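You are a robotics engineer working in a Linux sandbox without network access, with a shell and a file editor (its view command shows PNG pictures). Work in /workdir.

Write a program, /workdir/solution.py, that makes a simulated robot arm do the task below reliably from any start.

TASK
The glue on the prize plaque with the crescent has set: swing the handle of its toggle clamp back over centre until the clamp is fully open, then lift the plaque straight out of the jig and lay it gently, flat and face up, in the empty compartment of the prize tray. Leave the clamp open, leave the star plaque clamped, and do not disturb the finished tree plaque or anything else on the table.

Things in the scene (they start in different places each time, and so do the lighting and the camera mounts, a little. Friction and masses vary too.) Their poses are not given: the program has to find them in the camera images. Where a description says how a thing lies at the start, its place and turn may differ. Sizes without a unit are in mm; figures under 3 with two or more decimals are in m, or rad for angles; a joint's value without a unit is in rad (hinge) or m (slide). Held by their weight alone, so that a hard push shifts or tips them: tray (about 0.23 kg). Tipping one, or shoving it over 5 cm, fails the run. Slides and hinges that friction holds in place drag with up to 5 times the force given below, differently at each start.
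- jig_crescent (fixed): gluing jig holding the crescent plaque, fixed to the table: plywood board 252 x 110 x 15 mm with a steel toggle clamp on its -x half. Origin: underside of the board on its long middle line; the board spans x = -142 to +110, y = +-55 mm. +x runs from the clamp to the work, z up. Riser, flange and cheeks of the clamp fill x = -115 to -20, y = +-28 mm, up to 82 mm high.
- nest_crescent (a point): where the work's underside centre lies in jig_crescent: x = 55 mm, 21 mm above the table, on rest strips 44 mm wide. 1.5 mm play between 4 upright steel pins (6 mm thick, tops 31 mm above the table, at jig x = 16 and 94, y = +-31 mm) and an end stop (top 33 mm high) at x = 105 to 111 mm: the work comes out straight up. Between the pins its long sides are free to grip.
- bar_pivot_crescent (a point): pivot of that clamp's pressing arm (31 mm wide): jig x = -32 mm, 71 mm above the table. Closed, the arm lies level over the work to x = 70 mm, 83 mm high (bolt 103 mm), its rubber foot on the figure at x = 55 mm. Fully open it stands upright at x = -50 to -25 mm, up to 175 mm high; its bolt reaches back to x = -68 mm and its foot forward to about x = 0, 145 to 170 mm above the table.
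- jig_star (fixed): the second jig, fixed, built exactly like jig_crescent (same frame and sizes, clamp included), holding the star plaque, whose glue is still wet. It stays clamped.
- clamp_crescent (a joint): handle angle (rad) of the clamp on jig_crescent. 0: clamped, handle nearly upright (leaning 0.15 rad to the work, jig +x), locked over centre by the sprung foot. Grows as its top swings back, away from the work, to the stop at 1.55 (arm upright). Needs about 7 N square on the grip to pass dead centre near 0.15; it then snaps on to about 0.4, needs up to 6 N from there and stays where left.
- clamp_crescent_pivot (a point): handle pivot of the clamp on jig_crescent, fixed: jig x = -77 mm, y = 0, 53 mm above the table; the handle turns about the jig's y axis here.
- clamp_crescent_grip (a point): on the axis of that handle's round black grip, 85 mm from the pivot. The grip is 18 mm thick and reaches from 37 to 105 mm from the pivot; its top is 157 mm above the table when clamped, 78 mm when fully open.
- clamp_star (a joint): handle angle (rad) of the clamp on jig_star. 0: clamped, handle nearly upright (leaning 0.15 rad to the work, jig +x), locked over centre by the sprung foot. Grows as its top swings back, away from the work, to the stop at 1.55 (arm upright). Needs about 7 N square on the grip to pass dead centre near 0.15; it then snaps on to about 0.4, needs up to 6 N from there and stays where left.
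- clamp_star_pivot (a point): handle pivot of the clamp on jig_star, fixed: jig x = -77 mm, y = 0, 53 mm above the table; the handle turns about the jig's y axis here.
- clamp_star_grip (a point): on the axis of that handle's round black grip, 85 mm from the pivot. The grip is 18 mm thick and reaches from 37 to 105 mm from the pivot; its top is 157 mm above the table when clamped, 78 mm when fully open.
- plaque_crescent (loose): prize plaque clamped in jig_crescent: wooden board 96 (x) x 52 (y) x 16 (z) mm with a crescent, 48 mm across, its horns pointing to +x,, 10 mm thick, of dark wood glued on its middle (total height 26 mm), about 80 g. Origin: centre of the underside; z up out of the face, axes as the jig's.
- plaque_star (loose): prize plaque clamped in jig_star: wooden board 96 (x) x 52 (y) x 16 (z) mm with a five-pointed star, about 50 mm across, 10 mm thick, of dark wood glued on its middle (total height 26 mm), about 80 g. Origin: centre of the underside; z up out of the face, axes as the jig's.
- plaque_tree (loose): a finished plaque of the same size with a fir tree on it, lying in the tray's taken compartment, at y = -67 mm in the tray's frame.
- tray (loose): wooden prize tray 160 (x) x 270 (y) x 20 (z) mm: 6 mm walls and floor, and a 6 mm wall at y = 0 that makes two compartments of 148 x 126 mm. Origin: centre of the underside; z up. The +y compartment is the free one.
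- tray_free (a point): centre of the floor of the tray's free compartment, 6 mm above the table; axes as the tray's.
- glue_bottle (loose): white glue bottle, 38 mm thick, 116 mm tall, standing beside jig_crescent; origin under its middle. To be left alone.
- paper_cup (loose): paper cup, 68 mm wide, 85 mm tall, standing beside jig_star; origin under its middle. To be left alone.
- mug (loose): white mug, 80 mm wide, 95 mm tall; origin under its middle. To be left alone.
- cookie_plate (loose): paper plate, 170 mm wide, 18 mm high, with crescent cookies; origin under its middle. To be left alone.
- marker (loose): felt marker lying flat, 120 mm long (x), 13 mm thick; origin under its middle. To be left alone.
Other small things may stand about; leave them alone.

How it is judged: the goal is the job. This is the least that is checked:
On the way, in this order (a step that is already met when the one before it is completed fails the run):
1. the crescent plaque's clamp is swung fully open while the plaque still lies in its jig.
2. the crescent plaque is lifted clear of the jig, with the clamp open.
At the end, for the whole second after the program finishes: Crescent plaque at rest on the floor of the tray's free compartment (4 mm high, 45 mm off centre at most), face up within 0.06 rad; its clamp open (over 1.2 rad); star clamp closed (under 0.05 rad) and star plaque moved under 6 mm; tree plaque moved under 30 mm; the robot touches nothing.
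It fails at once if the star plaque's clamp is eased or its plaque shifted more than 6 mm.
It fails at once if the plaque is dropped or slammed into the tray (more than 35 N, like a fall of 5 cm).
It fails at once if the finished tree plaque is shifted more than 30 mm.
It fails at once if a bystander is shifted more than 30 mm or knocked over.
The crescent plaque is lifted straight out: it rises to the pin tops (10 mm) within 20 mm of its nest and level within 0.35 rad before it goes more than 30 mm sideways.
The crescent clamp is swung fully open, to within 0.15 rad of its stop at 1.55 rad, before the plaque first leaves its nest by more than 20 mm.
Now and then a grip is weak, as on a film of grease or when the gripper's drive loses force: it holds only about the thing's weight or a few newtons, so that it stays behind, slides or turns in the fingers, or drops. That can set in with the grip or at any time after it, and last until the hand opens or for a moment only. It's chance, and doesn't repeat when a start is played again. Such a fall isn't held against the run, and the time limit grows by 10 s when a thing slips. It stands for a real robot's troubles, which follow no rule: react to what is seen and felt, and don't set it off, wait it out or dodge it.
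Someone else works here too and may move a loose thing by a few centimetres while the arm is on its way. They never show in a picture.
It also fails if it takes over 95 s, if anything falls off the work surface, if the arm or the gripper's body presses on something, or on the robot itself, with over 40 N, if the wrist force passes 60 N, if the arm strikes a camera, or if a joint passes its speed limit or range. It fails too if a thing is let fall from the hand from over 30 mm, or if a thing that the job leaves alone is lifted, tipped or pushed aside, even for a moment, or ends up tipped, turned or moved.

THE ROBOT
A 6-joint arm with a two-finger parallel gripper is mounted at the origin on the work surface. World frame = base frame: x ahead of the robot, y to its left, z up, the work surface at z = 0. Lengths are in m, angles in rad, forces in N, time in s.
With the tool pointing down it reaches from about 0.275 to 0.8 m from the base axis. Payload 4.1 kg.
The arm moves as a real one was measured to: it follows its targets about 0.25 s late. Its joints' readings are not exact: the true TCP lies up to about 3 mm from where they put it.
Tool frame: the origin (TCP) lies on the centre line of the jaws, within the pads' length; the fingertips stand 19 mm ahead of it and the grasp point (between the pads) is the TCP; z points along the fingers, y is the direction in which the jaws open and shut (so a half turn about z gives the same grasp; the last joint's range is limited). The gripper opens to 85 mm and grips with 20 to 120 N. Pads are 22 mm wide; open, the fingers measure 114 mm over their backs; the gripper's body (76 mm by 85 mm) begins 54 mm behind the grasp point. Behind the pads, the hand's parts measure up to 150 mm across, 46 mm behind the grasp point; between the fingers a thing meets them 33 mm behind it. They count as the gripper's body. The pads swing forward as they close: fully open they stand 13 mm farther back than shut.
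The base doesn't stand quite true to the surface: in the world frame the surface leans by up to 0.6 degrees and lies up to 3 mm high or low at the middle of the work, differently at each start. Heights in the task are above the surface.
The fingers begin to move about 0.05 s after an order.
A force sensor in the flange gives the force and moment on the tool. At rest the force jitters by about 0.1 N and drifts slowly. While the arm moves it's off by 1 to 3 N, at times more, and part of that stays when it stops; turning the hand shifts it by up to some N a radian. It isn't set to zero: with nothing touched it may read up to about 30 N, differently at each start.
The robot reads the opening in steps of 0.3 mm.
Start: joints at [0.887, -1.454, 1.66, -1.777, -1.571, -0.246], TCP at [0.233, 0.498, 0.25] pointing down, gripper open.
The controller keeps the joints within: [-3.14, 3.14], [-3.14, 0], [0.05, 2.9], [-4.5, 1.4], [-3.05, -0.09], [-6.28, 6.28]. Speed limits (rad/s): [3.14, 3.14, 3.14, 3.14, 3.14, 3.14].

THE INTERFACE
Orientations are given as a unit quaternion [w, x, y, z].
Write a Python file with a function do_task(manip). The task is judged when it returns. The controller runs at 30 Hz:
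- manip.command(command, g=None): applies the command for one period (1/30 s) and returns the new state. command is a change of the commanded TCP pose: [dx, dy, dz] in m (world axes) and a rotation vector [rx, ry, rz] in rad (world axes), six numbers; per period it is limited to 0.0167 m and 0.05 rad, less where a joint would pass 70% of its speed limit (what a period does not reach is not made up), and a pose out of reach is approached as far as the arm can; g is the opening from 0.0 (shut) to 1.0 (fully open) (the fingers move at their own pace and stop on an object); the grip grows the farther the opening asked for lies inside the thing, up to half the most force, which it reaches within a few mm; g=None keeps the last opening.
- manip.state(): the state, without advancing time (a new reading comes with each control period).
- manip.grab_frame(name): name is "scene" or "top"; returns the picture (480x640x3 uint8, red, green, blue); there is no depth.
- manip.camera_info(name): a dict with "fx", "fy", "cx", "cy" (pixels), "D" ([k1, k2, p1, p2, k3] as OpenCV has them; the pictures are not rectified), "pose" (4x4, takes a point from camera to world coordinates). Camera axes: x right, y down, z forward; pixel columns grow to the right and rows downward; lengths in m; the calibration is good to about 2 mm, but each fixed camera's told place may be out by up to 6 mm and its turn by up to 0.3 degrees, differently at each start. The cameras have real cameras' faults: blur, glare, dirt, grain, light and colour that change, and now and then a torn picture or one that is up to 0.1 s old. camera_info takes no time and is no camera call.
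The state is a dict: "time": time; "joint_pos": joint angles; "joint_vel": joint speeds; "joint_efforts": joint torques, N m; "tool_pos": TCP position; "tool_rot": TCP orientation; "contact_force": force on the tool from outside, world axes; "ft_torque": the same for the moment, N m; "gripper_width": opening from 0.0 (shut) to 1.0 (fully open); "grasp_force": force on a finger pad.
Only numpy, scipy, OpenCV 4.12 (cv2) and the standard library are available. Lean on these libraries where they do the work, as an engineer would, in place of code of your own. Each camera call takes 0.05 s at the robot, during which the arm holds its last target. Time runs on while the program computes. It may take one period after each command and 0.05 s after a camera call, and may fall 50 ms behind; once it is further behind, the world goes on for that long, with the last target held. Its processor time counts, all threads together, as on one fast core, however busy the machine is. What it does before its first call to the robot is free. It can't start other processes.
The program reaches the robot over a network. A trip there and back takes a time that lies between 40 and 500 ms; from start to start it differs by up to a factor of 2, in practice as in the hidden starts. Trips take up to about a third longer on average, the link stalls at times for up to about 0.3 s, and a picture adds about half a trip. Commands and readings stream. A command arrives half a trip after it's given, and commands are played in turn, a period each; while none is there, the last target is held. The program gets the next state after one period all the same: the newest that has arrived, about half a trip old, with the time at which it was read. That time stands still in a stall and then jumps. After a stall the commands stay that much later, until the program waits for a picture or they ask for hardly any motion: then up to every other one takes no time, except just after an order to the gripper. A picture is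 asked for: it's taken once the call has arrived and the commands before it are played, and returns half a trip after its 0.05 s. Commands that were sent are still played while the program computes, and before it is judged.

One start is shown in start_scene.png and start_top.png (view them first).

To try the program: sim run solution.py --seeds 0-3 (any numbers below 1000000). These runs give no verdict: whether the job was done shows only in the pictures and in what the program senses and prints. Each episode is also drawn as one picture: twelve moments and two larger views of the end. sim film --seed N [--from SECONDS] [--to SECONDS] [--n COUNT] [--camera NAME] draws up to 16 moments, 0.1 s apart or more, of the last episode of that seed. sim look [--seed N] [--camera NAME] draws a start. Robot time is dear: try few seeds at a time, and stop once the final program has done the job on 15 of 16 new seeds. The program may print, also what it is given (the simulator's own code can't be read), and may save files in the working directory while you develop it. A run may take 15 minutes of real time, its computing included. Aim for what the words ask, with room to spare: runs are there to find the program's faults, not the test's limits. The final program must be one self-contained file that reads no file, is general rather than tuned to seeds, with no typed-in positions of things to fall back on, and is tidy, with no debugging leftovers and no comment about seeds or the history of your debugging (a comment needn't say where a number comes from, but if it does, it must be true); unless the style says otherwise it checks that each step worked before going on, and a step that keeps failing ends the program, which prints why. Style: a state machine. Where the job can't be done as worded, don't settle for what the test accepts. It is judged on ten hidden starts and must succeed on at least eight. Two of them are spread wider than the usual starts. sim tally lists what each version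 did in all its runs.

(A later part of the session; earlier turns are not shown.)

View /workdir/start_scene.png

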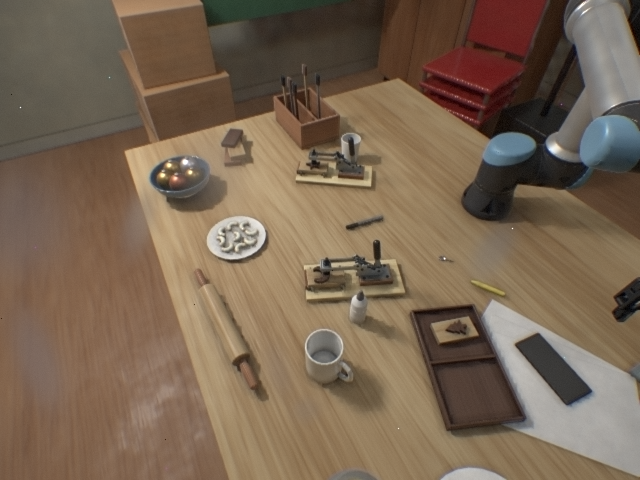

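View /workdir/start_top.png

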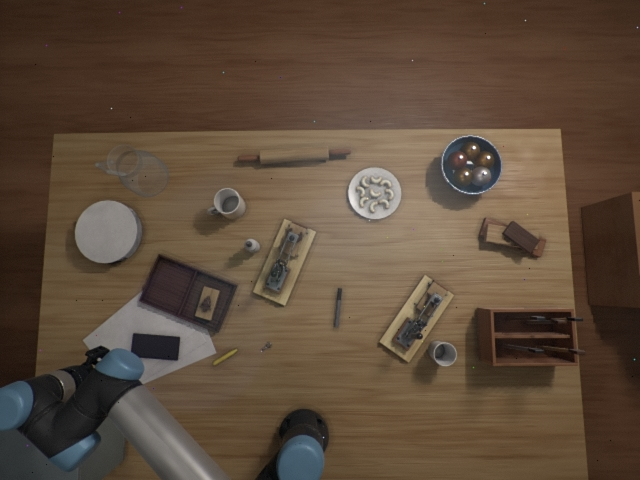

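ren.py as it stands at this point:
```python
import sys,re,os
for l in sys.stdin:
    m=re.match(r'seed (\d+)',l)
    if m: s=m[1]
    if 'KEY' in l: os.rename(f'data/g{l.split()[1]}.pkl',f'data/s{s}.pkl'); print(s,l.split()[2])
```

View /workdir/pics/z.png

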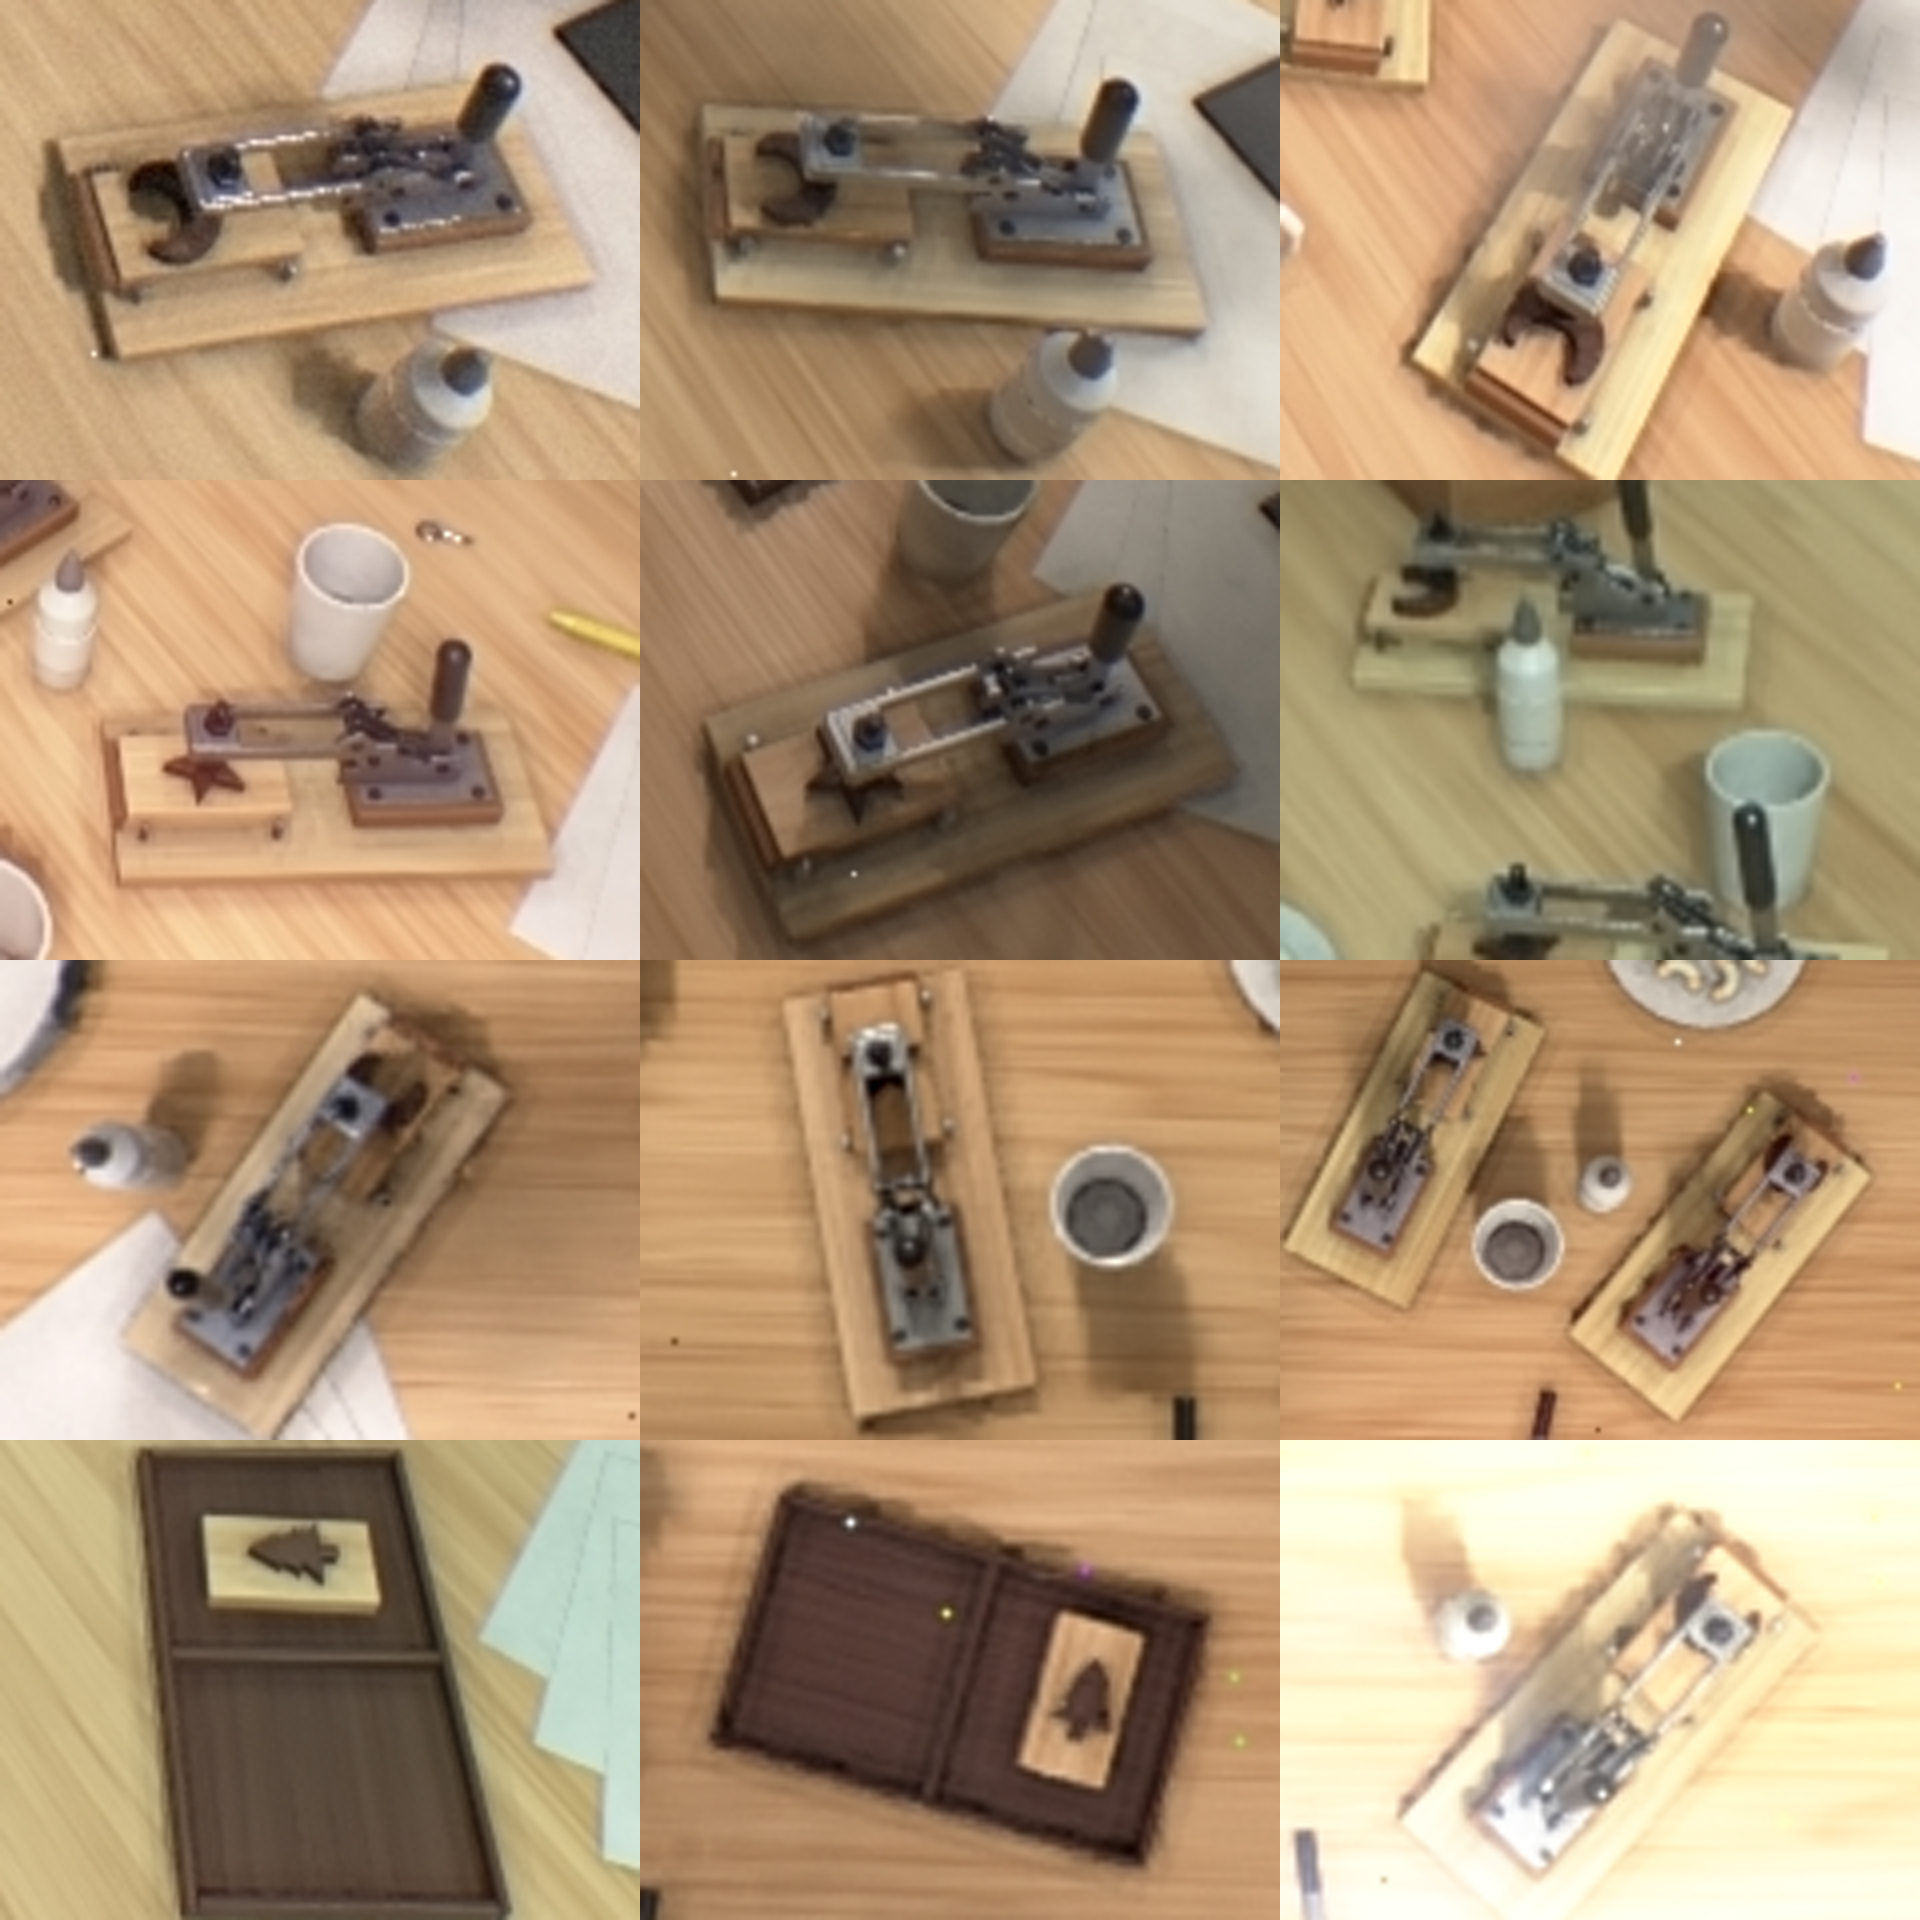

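```bash
cd /workdir; cat > vis.py <<'E'
from dataclasses import dataclass

import cv2
import numpy as np
from scipy.optimize import least_squares
from scipy.spatial.transform import Rotation

cv2.setNumThreads(1)
MM = 1e-3

# ---------------------------------------------------------------- models
# A model is a list of (corner points, colour): convex parts, painted in order.

TABLE, PLY, PLY_EDGE = (190, 145, 100), (195, 158, 105), (150, 115, 72)
MAPLE, MAPLE_EDGE = (200, 152, 105), (150, 108, 70)
BROWN, WALNUT, WALNUT_WALL, FIGURE = (110, 66, 42), (78, 50, 42), (58, 37, 30), (62, 40, 33)
STEEL, DARK_STEEL, BLACK = (125, 118, 118), (78, 68, 64), (45, 40, 40)
WHITE, GREY = (205, 198, 192), (135, 128, 122)


def prism(outline, z0, z1):
    return np.array([(x, y, z) for z in (z0, z1) for x, y in outline], float) * MM


def box(x0, x1, y0, y1, z0, z1):
    return prism([(x0, y0), (x1, y0), (x1, y1), (x0, y1)], z0, z1)


def arc(x, y, radius, angles):
    return np.c_[x + radius * np.cos(angles), y + radius * np.sin(angles)]


def cylinder(x, y, radius, z0, z1):
    return prism(arc(x, y, radius, np.arange(12) * np.pi / 6), z0, z1)


def slab(x0, x1, half_width, z0, z1, top, edge):
    return [(box(x0, x1, -half_width, half_width, z0, z1), edge),
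            (box(x0, x1, -half_width, half_width, z1, z1), top)]


def placed(model, shift, rotvec=(0, 0, 0)):
    turn = Rotation.from_rotvec(rotvec)
    return [(turn.apply(points) + shift, colour) for points, colour in model]


def crescent_figure():
    outer = arc(14, 0, 24, np.linspace(0.75, 2 * np.pi - 0.75, 11))
    inner = arc(24, 0, 17, np.linspace(1.15, 2 * np.pi - 1.15, 11))
    return [(prism([*outer[i:i + 2], *inner[i:i + 2]], 16, 26), FIGURE) for i in range(10)]


def star_figure():
    rays = [arc(0, 0, np.array([0, 11, 26, 11]), (2 * i + np.array([0, -1, 0, 1])) * np.pi / 5)
            for i in range(5)]
    return [(prism(ray, 16, 26), FIGURE) for ray in rays]


def tree_figure():
    return [(prism([(27, 0), (-18, 17), (-26, 0), (-18, -17)], 16, 26), FIGURE)]


def plaque_model(figure):
    return slab(-48, 48, 26, 0, 16, MAPLE, MAPLE_EDGE) + figure

NEST = np.array([55, 0, 21]) * MM
HANDLE_PIVOT = np.array([-77, 0, 53]) * MM
BAR_PIVOT = np.array([-32, 0, 71]) * MM
HANDLE_LEAN, HANDLE_STOP = 0.15, 1.55

def jig_model(figure, handle_angle=0.0, bar_angle=0.0):
    """The jig, holding a plaque with this figure, or empty if figure is None."""
    parts = slab(-142, 110, 55, 0, 15, PLY, PLY_EDGE)
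    if figure is not None:
        parts += placed(plaque_model(figure), NEST)
    parts += [(cylinder(x, y, 3, 15, 31), DARK_STEEL) for x in (16, 94) for y in (-31, 31)]
    parts += [(box(105, 111, -26, 26, 15, 33), BROWN),
              (box(-115, -20, -28, 28, 15, 33), BROWN),
              (box(-112, -23, -25, 25, 33, 37), STEEL)]
    parts += [(cylinder(x, y, 4, 37, 39), BLACK) for x in (-102, -33) for y in (-18, 18)]
    parts += [(np.vstack([box(-88, -24, -10, 10, 37, 58), box(-45, -24, -12, 12, 70, 82)]), DARK_STEEL)]
    bar = [(cylinder(87, 0, 9, -24, -12), BLACK),
           (box(0, 102, -15.5, -12.5, -6, 9), STEEL), (box(0, 102, 12.5, 15.5, -6, 9), STEEL),
           (box(74, 102, -15.5, 15.5, -6, 12), STEEL),
           (cylinder(87, 0, 8, 12, 19), BLACK), (cylinder(87, 0, 4, 19, 32), BLACK)]
    handle = [(box(-6, 6, -6, 6, 0, 37), DARK_STEEL),
              (np.vstack([cylinder(0, 0, 9, 37, 98), cylinder(0, 0, 4, 104, 105)]), BLACK)]
    return (parts + placed(bar, BAR_PIVOT, (0, -bar_angle, 0))
            + placed(handle, HANDLE_PIVOT, (0, HANDLE_LEAN - handle_angle, 0)))


def tray_model():
    walls = [(-80, 80, y - 3, y + 3) for y in (-132, 0, 132)] + [(x - 3, x + 3, -135, 135) for x in (-77, 77)]
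    return ([(box(-80, 80, -135, 135, 0, 6), WALNUT)]
            + [(box(*wall, 3, 20), WALNUT_WALL) for wall in walls]
            + [(box(*wall, 20, 20), WALNUT) for wall in walls]
            + placed(plaque_model(tree_figure()), (0, -67 * MM, 6 * MM)))


def bottle_model():
    return [(np.vstack([cylinder(0, 0, 19, 0, 78), cylinder(0, 0, 9, 90, 92)]), WHITE),
            (np.vstack([cylinder(0, 0, 9, 92, 102), cylinder(0, 0, 3, 115, 116)]), DARK_STEEL)]


def cup_model():
    return [(np.vstack([cylinder(0, 0, 26, 0, 1), cylinder(0, 0, 34, 84, 85)]), WHITE),
            (cylinder(0, 0, 29, 85, 85), GREY)]


# ---------------------------------------------------------------- vision
# A pose on the table is (x, y, yaw).

def to_world(pose, points):
    c, s = np.cos(pose[2]), np.sin(pose[2])
    return np.asarray(points) @ np.array([[c, s, 0], [-s, c, 0], [0, 0, 1]]) + (pose[0], pose[1], 0)


def wrap(angle):
    return (angle + np.pi) % (2 * np.pi) - np.pi


def features(picture):
    """Band-passed log brightness and colour, which hardly depend on the lighting."""
    opponent = np.array([[0.3, 0.5, 0.2], [0.8, 0, -0.8], [-0.7, 1.4, -0.7]])
    channels = cv2.transform(np.log(picture.astype(np.float32) + 12), opponent)
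    return cv2.GaussianBlur(channels, (0, 0), 0.8) - cv2.blur(channels, (17, 17))


class View:
    """One camera's picture, against which models are drawn and compared."""

    def __init__(self, info, picture):
        self.matrix = np.array([[info["fx"], 0, info["cx"]], [0, info["fy"], info["cy"]], [0, 0, 1]])
        self.axes, self.centre = np.array(info["pose"])[:3, :3], np.array(info["pose"])[:3, 3]
        maps = cv2.initUndistortRectifyMap(self.matrix, np.array(info["D"]), None, self.matrix,
                                           picture.shape[1::-1], cv2.CV_32FC1)
        self.picture = cv2.remap(picture, *maps, cv2.INTER_LINEAR, borderMode=cv2.BORDER_REPLICATE)
        self.features = features(self.picture)
        self.visible = np.ones(picture.shape[:2], np.uint8)

    def project(self, points):
        rays = (points - self.centre) @ self.axes @ self.matrix.T
        return rays[..., :2] / rays[..., 2:]

    def back_project(self, pixel, height):
        ray = self.axes @ np.linalg.solve(self.matrix, [*pixel, 1])
        return self.centre + ray * (height - self.centre[2]) / ray[2]

    def window(self, model, pose, margin):
        """Pixel corners (low, high) of a rectangle round the model."""
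        pixels = self.project(to_world(pose, np.vstack([points for points, _ in model])))
        return pixels.min(0).astype(int) - margin, pixels.max(0).astype(int) + margin + 1

    def draw(self, model, pose, window, zoom=3):
        """The model's features on a bare table, and the mask of its outline and near surround."""
        low, high = window
        size = high - low
        canvas = np.empty((size[1] * zoom, size[0] * zoom, 3), np.uint8)
        cv2.rectangle(canvas, (0, 0), size * zoom, TABLE, -1)
        pixels = self.project(to_world(pose, np.vstack([points for points, _ in model])))
        pixels = np.round(((pixels - low + 0.5) * zoom - 0.5) * 16).astype(np.int32)
        first = 0
        for points, colour in model:
            cv2.fillConvexPoly(canvas, cv2.convexHull(pixels[first:first + len(points)]), colour, cv2.LINE_8, 4)
            first += len(points)
        canvas = cv2.resize(canvas, size, interpolation=cv2.INTER_AREA)
        mask = cv2.dilate(~cv2.inRange(canvas, TABLE, TABLE), np.ones((5, 5), np.uint8)) > 0
        return features(cv2.GaussianBlur(canvas, (3, 3), 0.6)), mask

    def compare(self, model, pose, window, mask):
        """Drawn and seen features within the mask, as two unit vectors."""
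        drawn, seen = self.draw(model, pose, window)[0][mask].ravel(), crop(self.features, window)[mask].ravel()
        return drawn / (np.linalg.norm(drawn) + 1e-6), seen / (np.linalg.norm(seen) + 1e-6)

    def region(self, model, pose):
        window = self.window(model, pose, 10)
        return window, self.draw(model, pose, window)[1] & (crop(self.visible, window) > 0)

    def score(self, model, pose, focus=None):
        """Correlation of model and picture, over the model or over the parts given as focus."""
        return float(np.dot(*self.compare(model, pose, *self.region(focus or model, pose))))

    def refine(self, model, pose):
        region = self.region(model, pose)
        unit = np.array([1.2 * MM, 1.2 * MM, 0.02])

        def residual(step):
            return np.subtract(*self.compare(model, pose + step * unit, *region)).astype(float)

        def jacobian(step):
            return np.array([residual(step + d) - residual(step - d) for d in np.eye(3)]).T / 2

        if region[1].any():
            pose = pose + unit * least_squares(residual, np.zeros(3), jacobian, method="lm", max_nfev=12, ftol=1e-3).x
        return Sighting(pose, self.score(model, pose))

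    def sweep(self, model, spot, yaws, reach):
        """For each yaw, the best match of the model within about reach of the spot."""
        anchor = np.array([spot[0], spot[1], np.mean([points[:, 2].mean() for points, _ in model])])
        pad = int(reach * self.matrix[0, 0] / ((anchor - self.centre) @ self.axes[:, 2])) + 1
        found = []
        for yaw in yaws:
            pose = (*anchor[:2], yaw)
            low, high = self.window(model, pose, 3)
            drawn, mask = self.draw(model, pose, (low, high), zoom=2)
            drawn *= mask[..., None]
            area = (low - pad, high + pad)
            seen = crop(self.features, area) * crop(self.visible, area)[..., None]
            energy = cv2.matchTemplate(cv2.transform(seen ** 2, np.ones((1, 3))), mask.astype(np.float32), cv2.TM_CCORR)
            match = cv2.matchTemplate(seen, drawn, cv2.TM_CCORR) / np.linalg.norm(drawn)
            _, best, _, at = cv2.minMaxLoc(match / np.sqrt(energy + 0.003 * mask.sum()))
            point = self.back_project(self.project(anchor) + at - pad, anchor[2])
            found.append(Sighting(np.array([*point[:2], yaw]), best))
        return found

    def track(self, model, pose, reach, turns=(0,)):
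        found = self.sweep(model, pose, pose[2] + np.array(turns), reach)
        return self.refine(model, max(found, key=lambda s: s.score).pose)


def crop(image, window):
    """The window's part of the image, zero where it lies outside."""
    low, high = window
    return cv2.warpAffine(image, np.c_[np.eye(2), -low], high - low, flags=cv2.INTER_NEAREST)


@dataclass
class Sighting:
    pose: np.ndarray
    score: float


def distinct(sightings, spacing, count):
    kept = []
    for s in sorted(sightings, key=lambda s: -s.score):
        if len(kept) < count and all(np.linalg.norm(s.pose[:2] - k.pose[:2]) > spacing for k in kept):
            kept.append(s)
    return kept

SPOTS = [(x, y) for x in (0.27, 0.48, 0.69) for y in (-0.44, -0.22, 0, 0.22, 0.44)]
def search(view, model, count):
    yaws = np.arange(-15, 15) * np.pi / 15
    return distinct([s for spot in SPOTS for s in view.sweep(model, spot, yaws, 0.12)], 0.1, count)
E
cat > t1.py <<'E'
import pickle,sys,time
from vis import *
def load(s):
    d=pickle.load(open(f'data/s{s}.pkl','rb'))
    return [View(d['info'][n],np.median(d[n][:3],0).astype('u1')) for n in('top','scene')]
if __name__=='__main__':
  np.set_printoptions(precision=3,suppress=True,linewidth=200)
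  out={}
  for s in range(int(sys.argv[1]),int(sys.argv[2])):
    top,sc=load(s); t=time.process_time()
    J=jig_model(star_figure()); C=jig_model(crescent_figure())
    foc=[(box(28,92,-24,24,37,47),BLACK)]
    out[s]=[]
    for i,c in enumerate(search(top,J,3)):
        a=top.refine(J,c.pose); b=sc.track(J,a.pose,.025)
        e=[v.score(C,p.pose,foc)-v.score(J,p.pose,foc) for v,p in((top,a),(sc,b))]
        print(s,'jig %.2f %.2f %.2f'%(c.score,a.score,b.score),a.pose,(b.pose-a.pose)*1000,np.array(e))
        if i<2: out[s].append(('c' if sum(e)>0 else 's',a.pose,b.pose))
    T=tray_model()
    for i,c in enumerate(search(top,T,2)):
        a=top.refine(T,c.pose); b=sc.track(T,a.pose,.025)
        print(s,'   tray %.2f %.2f %.2f'%(c.score,a.score,b.score),a.pose,(b.pose-a.pose)*1000)
        if i<1: out[s].append(('t',a.pose,b.pose))
    print(time.process_time()-t)
  pickle.dump(out,open('data/poses.pkl','wb'))
E
OMP_NUM_THREADS=1 OPENBLAS_NUM_THREADS=1 python3 t1.py 0 12
```

```text
0 jig 0.44 0.57 0.65 [ 0.554 -0.079  0.239] [-13.252  -5.753   2.415] [-0.2   -0.311]
0 jig 0.37 0.50 0.54 [ 0.424  0.246 -0.783] [-15.783  -6.141   4.623] [0.254 0.249]
0 jig 0.30 0.34 0.22 [0.325 0.35  2.312] [-11.123 -14.666  28.036] [0.034 0.187]
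0    tray 0.70 0.75 0.72 [ 0.406 -0.35  -0.831] [-11.86   -4.923  12.705]
0    tray 0.44 0.46 0.56 [ 0.306 -0.436  2.313] [-11.364  -7.107  -0.535]
3.7042372789999995
1 jig 0.47 0.72 0.60 [ 0.53   0.381 -0.34 ] [ 7.434 -8.294 11.203] [-0.269 -0.398]
1 jig 0.40 0.55 0.61 [ 0.661 -0.068  0.707] [ 6.13  -4.555 16.557] [0.28  0.216]
1 jig 0.36 0.33 0.26 [0.397 0.419 2.932] [ 15.867 -11.957   0.84 ] [ 0.017 -0.058]
1    tray 0.70 0.86 0.80 [ 0.469 -0.352  0.048] [10.671 -0.323  0.767]
1    tray 0.53 0.59 0.52 [ 0.481 -0.485 -3.   ] [  8.877   0.985 -36.95 ]
3.69215403
2 jig 0.48 0.54 0.75 [ 0.52  -0.104 -0.671] [-5.233 11.518 -6.028] [-0.151 -0.409]
2 jig 0.42 0.57 0.62 [ 0.397 -0.418 -0.652] [ -0.443  18.976 -28.188] [0.249 0.16 ]
2 jig 0.31 0.36 0.24 [ 0.328  0.011 -2.297] [  8.656  38.368 -44.529] [0.004 0.02 ]
2    tray 0.56 0.60 0.60 [0.471 0.214 2.544] [-5.36   2.983 22.14 ]
2    tray 0.49 0.63 0.70 [ 0.544  0.323 -0.563] [-6.695  4.312  0.555]
3.723411584000001
3 jig 0.38 0.57 0.67 [ 0.486  0.222 -0.505] [  3.145   6.19  -10.437] [-0.282 -0.498]
3 jig 0.35 0.47 0.56 [ 0.596 -0.032  0.133] [ 0.222  6.992 -5.54 ] [0.195 0.439]
3 jig 0.30 0.34 0.21 [ 0.308 -0.086  2.535] [-7.439 -0.286 10.741] [ 0.066 -0.008]
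3    tray 0.53 0.64 0.80 [ 0.521 -0.335  0.054] [ 5.981 12.618 -2.836]
3    tray 0.38 0.41 0.46 [ 0.543 -0.468 -2.943] [ 1.932 12.211 -7.908]
3.630580333000001
4 jig 0.59 0.63 0.66 [ 0.602 -0.006 -0.453] [-1.641 -1.316 10.336] [-0.176 -0.462]
4 jig 0.43 0.52 0.58 [ 0.509 -0.253 -0.682] [-1.55  -5.649 11.004] [0.246 0.239]
4 jig 0.34 0.33 0.11 [ 0.439 -0.088  0.18 ] [-9.76   6.424  3.761] [-0.123  0.201]
4    tray 0.65 0.75 0.65 [ 0.469  0.297 -0.023] [-3.906 -0.78  -3.329]
4    tray 0.47 0.53 0.36 [ 0.467  0.166 -3.147] [ -5.512  -2.28  -10.834]
3.5015020640000003
5 jig 0.46 0.67 0.74 [ 0.605 -0.329 -0.33 ] [6.072 0.611 0.558] [-0.235 -0.426]
5 jig 0.44 0.57 0.49 [ 0.502  0.398 -0.343] [-4.026 -2.218 -0.677] [0.354 0.184]
5 jig 0.33 0.33 0.32 [0.616 0.042 2.73 ] [20.144 -3.889 -4.277] [-0.139 -0.059]
5    tray 0.66 0.68 0.72 [ 0.593 -0.062 -0.441] [ 2.59  -5.541  8.935]
5    tray 0.52 0.54 0.49 [ 0.538 -0.181  2.725] [ 3.547 -5.923  3.048]
3.5921428529999986
6 jig 0.58 0.67 0.50 [ 0.52   0.347 -0.196] [ 3.647  1.251 -7.608] [0.321 0.169]
6 jig 0.55 0.66 0.71 [ 0.517 -0.264  0.253] [ 3.825  0.283 -1.374] [-0.104 -0.302]
6 jig 0.41 0.45 0.28 [0.39  0.375 2.922] [12.49   0.621  2.929] [-0.074 -0.097]
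6    tray 0.60 0.78 0.76 [0.602 0.014 0.552] [7.255 3.402 7.718]
6    tray 0.48 0.50 0.40 [ 0.675 -0.099 -2.525] [ 8.185  4.235 -9.307]
3.8309534060000026
7 jig 0.49 0.55 0.69 [0.563 0.034 0.203] [-3.807  2.4   -0.998] [-0.2   -0.425]
7 jig 0.45 0.53 0.48 [ 0.569  0.298 -0.437] [-3.866  1.665 -5.941] [0.263 0.48 ]
7 jig 0.33 0.32 0.24 [0.447 0.355 2.71 ] [-1.702  0.937 -5.175] [ 0.029 -0.004]
7    tray 0.65 0.75 0.86 [ 0.457 -0.352 -0.367] [-2.97   6.539 -0.518]
7    tray 0.47 0.48 0.55 [ 0.406 -0.475  2.737] [-2.449  8.202  9.236]
3.6731512960000003
8 jig 0.52 0.60 0.57 [ 0.515  0.264 -0.238] [ 2.123  2.466 -2.149] [-0.221 -0.419]
8 jig 0.38 0.50 0.60 [ 0.376 -0.28   0.44 ] [ 2.773 -0.585 -4.538] [0.299 0.138]
8 jig 0.33 0.31 0.11 [0.403 0.122 1.046] [ 23.407 -11.332   0.022] [-0.123 -0.095]
8    tray 0.67 0.71 0.67 [ 0.605 -0.007 -0.409] [6.224 4.388 0.112]
8    tray 0.39 0.40 0.42 [ 0.548 -0.133  2.722] [9.293 7.607 9.382]
3.757863230999998
9 jig 0.42 0.50 0.48 [0.534 0.339 0.451] [-11.8     0.383 -10.704] [0.221 0.117]
9 jig 0.33 0.50 0.65 [0.533 0.089 0.928] [-10.075   2.098  -0.941] [-0.2   -0.222]
9 jig 0.27 0.34 0.20 [ 0.253 -0.563  1.513] [37.099 12.431 -7.535] [0.046 0.001]
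9    tray 0.57 0.60 0.78 [ 0.584 -0.402 -0.659] [-10.888   2.869 -10.727]
9    tray 0.49 0.53 0.57 [ 0.504 -0.504  2.496] [ -9.335   4.315 -12.315]
4.039937144
10 jig 0.51 0.57 0.74 [0.524 0.051 1.05 ] [-1.216  0.924 -3.949] [-0.214 -0.18 ]
10 jig 0.50 0.59 0.52 [ 0.485  0.365 -0.577] [-3.509  2.709  6.665] [0.262 0.254]
10 jig 0.33 0.31 0.17 [0.381 0.453 2.35 ] [ 2.186 -3.566 -2.029] [-0.154 -0.061]
10    tray 0.71 0.79 0.82 [ 0.547 -0.304 -0.251] [2.917 7.595 4.876]
10    tray 0.55 0.59 0.53 [ 0.514 -0.436  2.905] [ 2.154 10.857 -9.363]
3.5681194140000017
11 jig 0.47 0.57 0.49 [ 0.544  0.408 -0.199] [ 5.209 -0.055  4.136] [-0.261 -0.331]
11 jig 0.35 0.52 0.60 [ 0.448 -0.286 -0.77 ] [3.965 1.175 8.448] [0.227 0.229]
11 jig 0.30 0.33 0.20 [ 0.45   0.207 -3.142] [-2.786 11.446  0.647] [-0.167 -0.128]
11    tray 0.70 0.79 0.63 [0.464 0.104 0.001] [7.513 1.253 6.326]
11    tray 0.38 0.45 0.40 [ 0.469 -0.029 -3.023] [  4.878   0.845 -94.54 ]
3.637694676999999
```

```bash
cd /workdir; cat > t2.py <<'E'
from t1 import *
import vis
P=pickle.load(open('data/poses.pkl','rb'))
rows=[]
def paint(v,model,pose,w,zoom=4):
    low,high=w; size=high-low
    c=np.zeros((size[1]*zoom,size[0]*zoom,3),'u1'); c[:]=TABLE
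    for p,col in model:
        px=np.round(((v.project(to_world(pose,p))-low+.5)*zoom-.5)*16).astype('i4')
        cv2.fillConvexPoly(c,cv2.convexHull(px),col,8,4)
    return c
for s,k,ci in[(5,'c',1),(10,'c',1),(9,'c',1),(3,'s',1),(2,'s',1),(10,'c',0),(2,'t',0),(2,'t',1)]:
    v=load(s)[ci]; p=[x for x in P[s] if x[0]==k][0][1+ci]
    m={'c':jig_model(crescent_figure()),'s':jig_model(star_figure()),'t':tray_model()}[k]
    lo,hi=v.window(m,p,0); c=(lo+hi)//2; r=np.array([75,56]) if ci and s!=2 or k=='t' else np.array([56,42]); w=(c-r,c+r)
    rows.append(np.hstack([cv2.resize(x,(500,375),interpolation=cv2.INTER_CUBIC) for x in(crop(v.picture,w),paint(v,m,p,w))]))
# mean rectified figure
acc={}
for s in P:
  V=load(s)
  for k,a,b in P[s]:
    for ci,(v,p) in enumerate(zip(V,(a,b))):
        if k=='t':continue
        X,Y=np.meshgrid(np.arange(-130,120,.5),np.arange(60,-60,-.5))
        px=v.project(to_world(p,np.dstack([X,Y,np.where(X>0,46,37)])*MM)).astype('f4')
        acc.setdefault((k,ci),[]).append(cv2.remap(v.picture,px,None,cv2.INTER_CUBIC))
last=np.hstack([np.mean(acc[k],0).astype('u1') for k in sorted(acc)])
cv2.imwrite('pics/z.png',np.vstack([np.hstack(rows[i:i+2]) for i in range(0,8,2)]+[last])[...,::-1])
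E
python3 t2.py
```

View /workdir/pics/z.png

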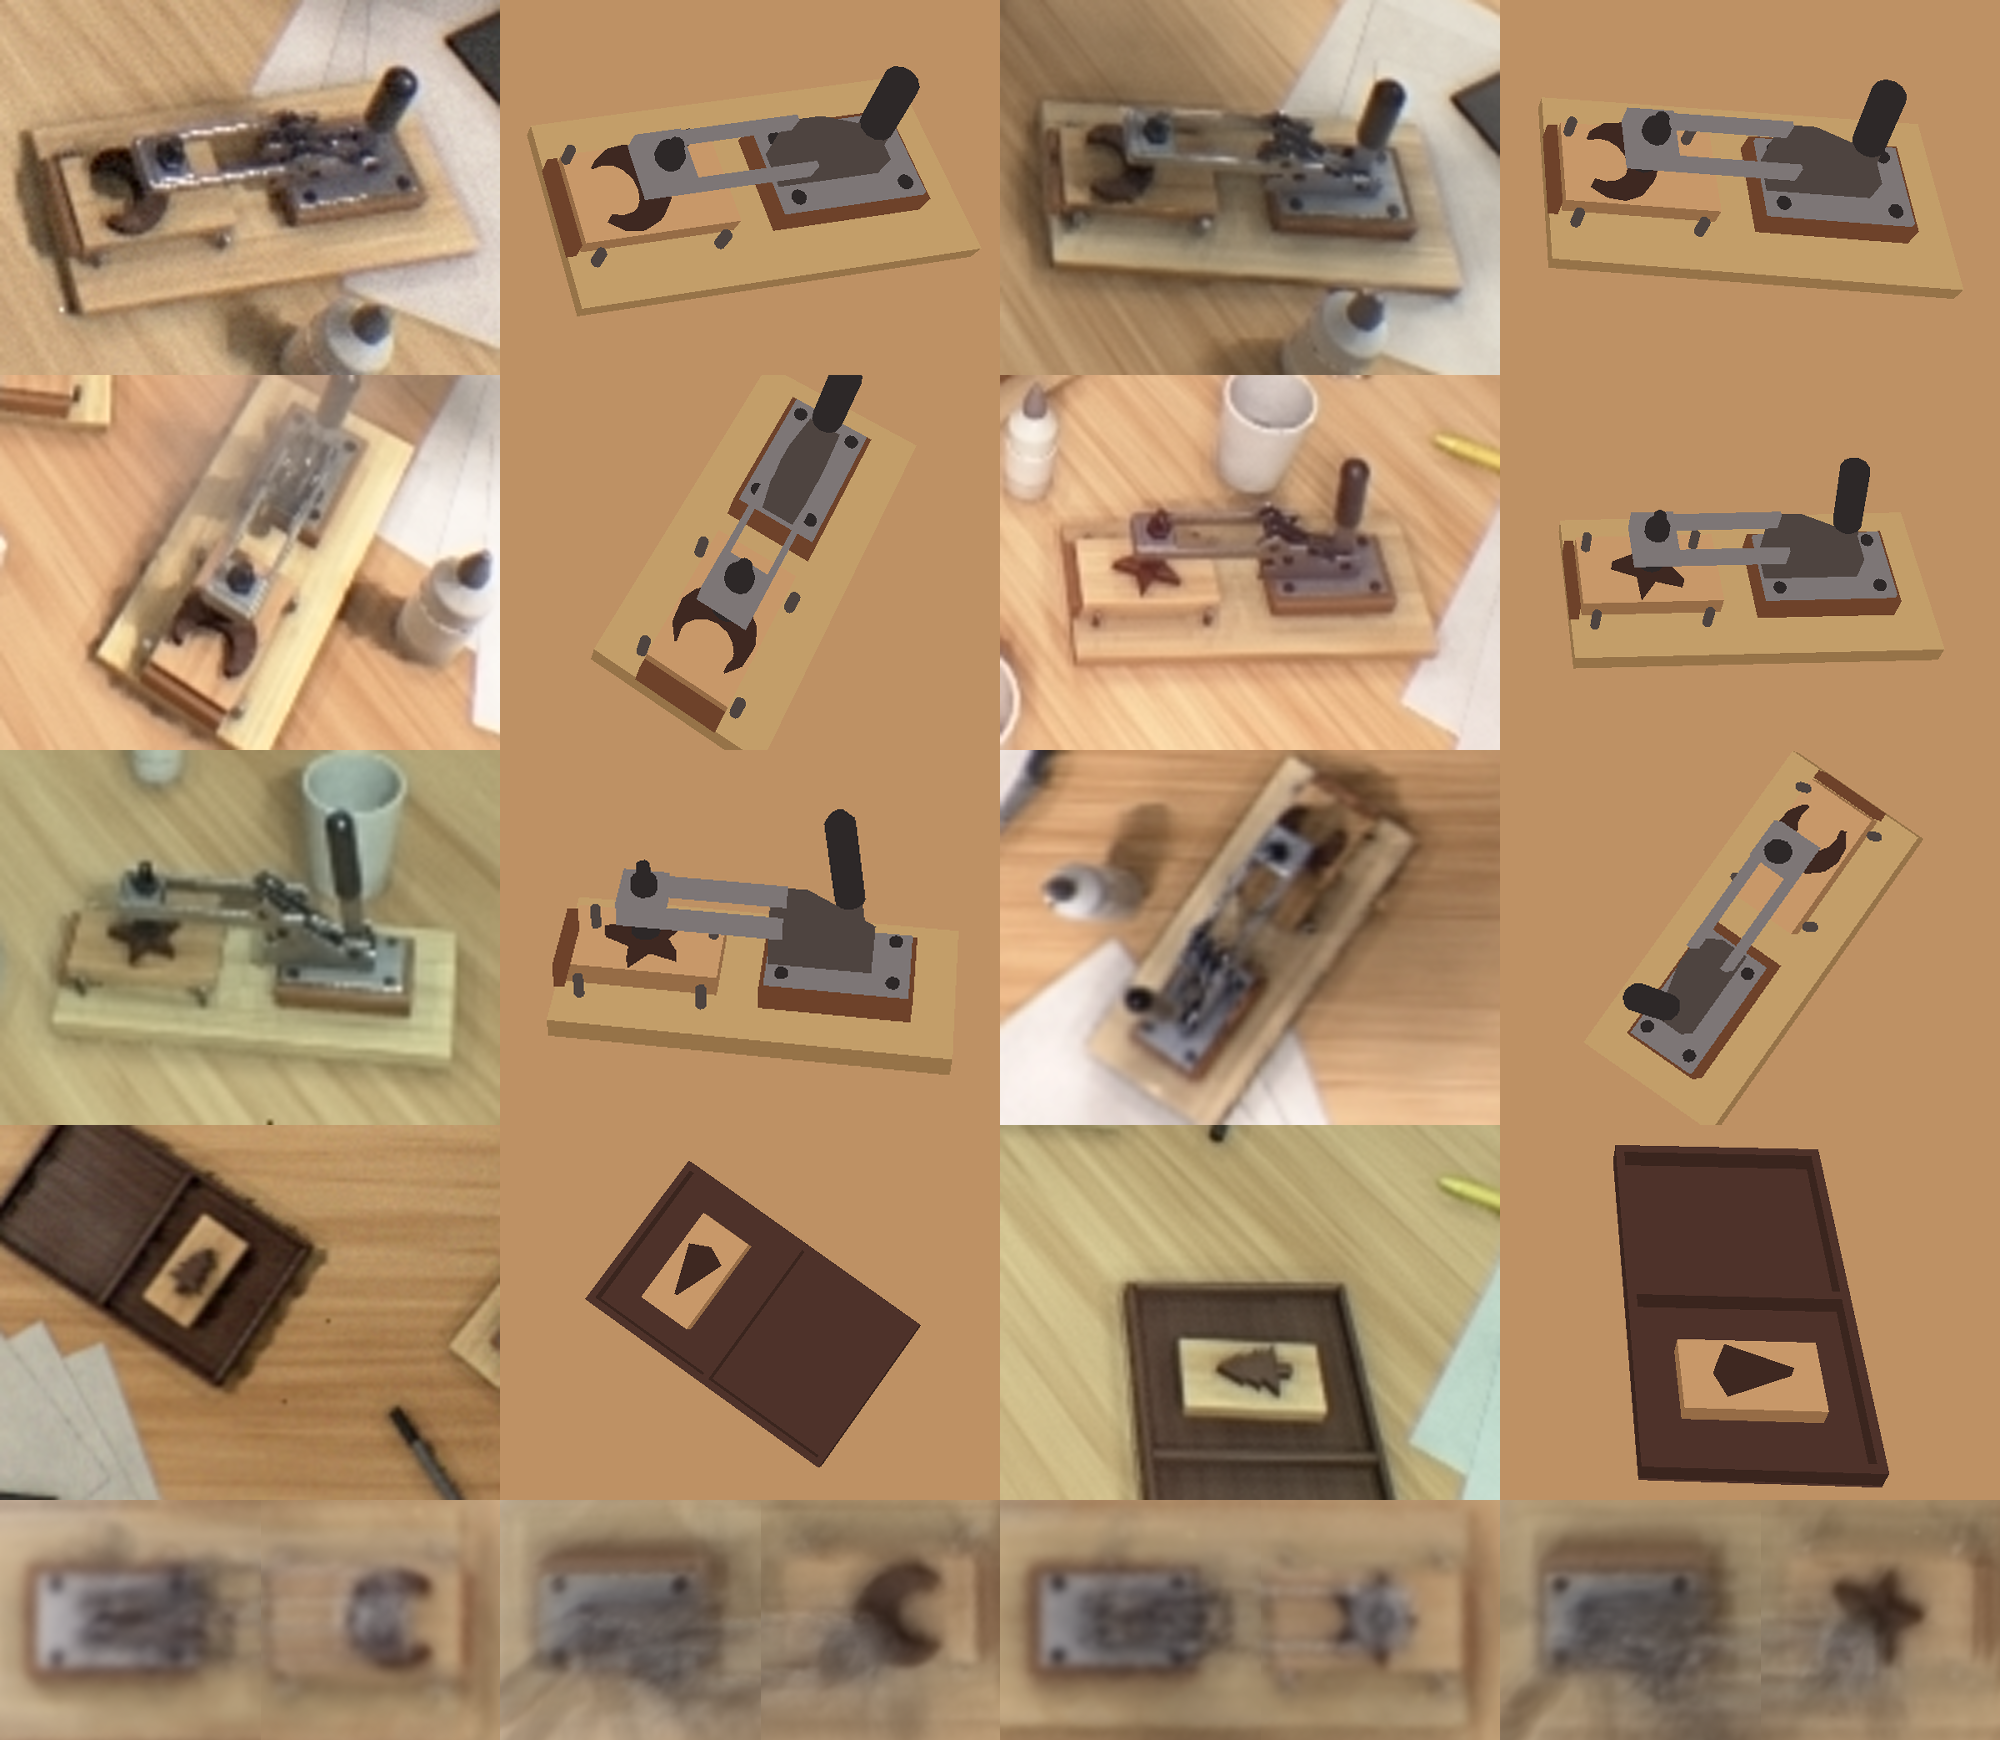

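```bash
cd /workdir; cat > fit.py <<'E'
from t1 import *
import vis
from multiprocessing import Pool
P=pickle.load(open('data/poses.pkl','rb'))
par=dict(cx=14,ix=26,ir=15,oa=75,ia=115,sr=26,si=11,es=26,rz=31,fz=35,fx0=-112,fx1=-23,fy=25,b0=-102,b1=-40,by=18,br=3.5,
 kx0=-88,kx1=-24,ky=10,kz=58,kx2=-45,lz=80,ly=12,by0=12.5,by1=15.5,bz0=-5,bz1=6,px0=74,pw=15,pz0=0,nr=7,pr=2.5,fr=9,hr=9)
cols=['PLY','PLY_EDGE','MAPLE','MAPLE_EDGE','BROWN','FIGURE','STEEL','DARK_STEEL','BLACK']
for c in cols:
    for i in range(3): par[c+str(i)]=getattr(vis,c)[i]
for i in range(3): par['CHEEK'+str(i)]=vis.DARK_STEEL[i]+10;par['BAR'+str(i)]=vis.STEEL[i]
def model(p,k):
    class q:pass
    q.__init__=lambda s:s.__dict__.update(p); q=q()
    C=lambda n:tuple(float(p[n+str(i)]) for i in range(3))
    if k=='c':
        o=arc(q.cx,0,24,np.linspace(q.oa/100,2*np.pi-q.oa/100,11)); n=arc(q.ix,0,q.ir,np.linspace(q.ia/100,2*np.pi-q.ia/100,11))
        f=[(prism([*o[i:i+2],*n[i:i+2]],16,26),C('FIGURE')) for i in range(10)]
    else: f=[(prism(arc(0,0,np.array([0,q.si,q.sr,q.si]),(2*i+np.array([0,-1,0,1]))*np.pi/5),16,26),C('FIGURE')) for i in range(5)]
    parts=slab(-142,110,55,0,15,C('PLY'),C('PLY_EDGE'))+[(cylinder(x,y,q.pr,15,31),C('CHEEK')) for x in(16,94) for y in(-31,31)]
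    parts+=placed(slab(-48,48,26,0,16,C('MAPLE'),C('MAPLE_EDGE'))+f,NEST)
    parts+=[(box(105,111,-q.es,q.es,15,33),C('BROWN')),(box(-115,-20,-28,28,15,q.rz),C('BROWN')),(box(q.fx0,q.fx1,-q.fy,q.fy,q.rz,q.fz),C('STEEL'))]
    parts+=[(cylinder(x,y,q.br,q.fz,q.fz+2),C('BLACK')) for x in(q.b0,q.b1) for y in(-q.by,q.by)]
    parts+=[(np.vstack([box(q.kx0,q.kx1,-q.ky,q.ky,q.fz,q.kz),box(q.kx2,q.kx1,-q.ly,q.ly,70,q.lz)]),C('CHEEK'))]
    bar=[(cylinder(87,0,q.fr,-24,-12),C('BLACK')),(box(0,102,-q.by1,-q.by0,q.bz0,q.bz1),C('BAR')),(box(0,102,q.by0,q.by1,q.bz0,q.bz1),C('BAR')),(box(q.px0,102,-q.pw,q.pw,q.pz0,12),C('STEEL')),(cylinder(87,0,q.nr,12,19),C('BLACK')),(cylinder(87,0,4,19,32),C('BLACK'))]
    h=[(box(-6,6,-6,6,0,37),C('DARK_STEEL')),(np.vstack([cylinder(0,0,q.hr,37,98),cylinder(0,0,4,104,105)]),C('BLACK'))]
    return parts+placed(bar,BAR_PIVOT)+placed(h,HANDLE_PIVOT,(0,.15,0))
items=[]
for s in P:
    V=load(s)
    for k,a,b in P[s]:
        if k!='t': items+=[[V[0],k,a],[V[1],k,b]]
def tot(p):
    m={k:model(p,k) for k in'cs'}
    return np.mean([np.dot(*v.compare(m[k],a,*r)) for (v,k,a),r in zip(items,R)])
for it in range(7):
    m={k:model(par,k) for k in'cs'}
    for x in items: x[2]=x[0].refine(m[x[1]],x[2]).pose
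    R=[v.region(m[k],a) for v,k,a in items]
    best=tot(par); print(it,best,flush=True)
    groups=[[n] for n in par]+[[c+str(i) for i in range(3)] for c in cols+['CHEEK','BAR']]
    for g in groups:
        n=g[0]; st=5 if n[0].isupper() or n in('oa','ia') else .5 if n in('br','pr','by0','by1','hr') else 1
        for d in(st,-st):
            ok=False
            for _ in range(3):
                p={**par,**{n:par[n]+d for n in g}}; v=tot(p)
                if v>best+2e-5: best,par,ok=v,p,True
                else:break
            if ok:break
print(par,best)
E
time OMP_NUM_THREADS=1 OPENBLAS_NUM_THREADS=1 python3 fit.py
```

```text
0 0.6388151
1 0.70960593
2 0.7251277
3 0.7316175
4 0.7343774
5 0.7365226
6 0.7388458
{'cx': 16, 'ix': 27, 'ir': 14, 'oa': 95, 'ia': 115, 'sr': 26, 'si': 12, 'es': 30, 'rz': 34, 'fz': 35, 'fx0': -110, 'fx1': -33, 'fy': 22, 'b0': -101, 'b1': -41, 'by': 18, 'br': 3.5, 'kx0': -88, 'kx1': -18, 'ky': 12, 'kz': 49, 'kx2': -30, 'lz': 87, 'ly': 12, 'by0': 13.5, 'by1': 16.0, 'bz0': 15, 'bz1': 17, 'px0': 76, 'pw': 14, 'pz0': 4, 'nr': 6, 'pr': 3.0, 'fr': 11, 'hr': 7.5, 'PLY0': 230, 'PLY1': 193, 'PLY2': 140, 'PLY_EDGE0': 120, 'PLY_EDGE1': 85, 'PLY_EDGE2': 52, 'MAPLE0': 250, 'MAPLE1': 202, 'MAPLE2': 145, 'MAPLE_EDGE0': 150, 'MAPLE_EDGE1': 108, 'MAPLE_EDGE2': 70, 'BROWN0': 140, 'BROWN1': 96, 'BROWN2': 62, 'FIGURE0': 77, 'FIGURE1': 50, 'FIGURE2': 33, 'STEEL0': 180, 'STEEL1': 173, 'STEEL2': 168, 'DARK_STEEL0': 93, 'DARK_STEEL1': 78, 'DARK_STEEL2': 69, 'BLACK0': 55, 'BLACK1': 40, 'BLACK2': 30, 'CHEEK0': 98, 'BAR0': 205, 'CHEEK1': 83, 'BAR1': 188, 'CHEEK2': 74, 'BAR2': 168} 0.7404041

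real	0m38.745s
user	0m38.620s
sys	0m0.112s
```

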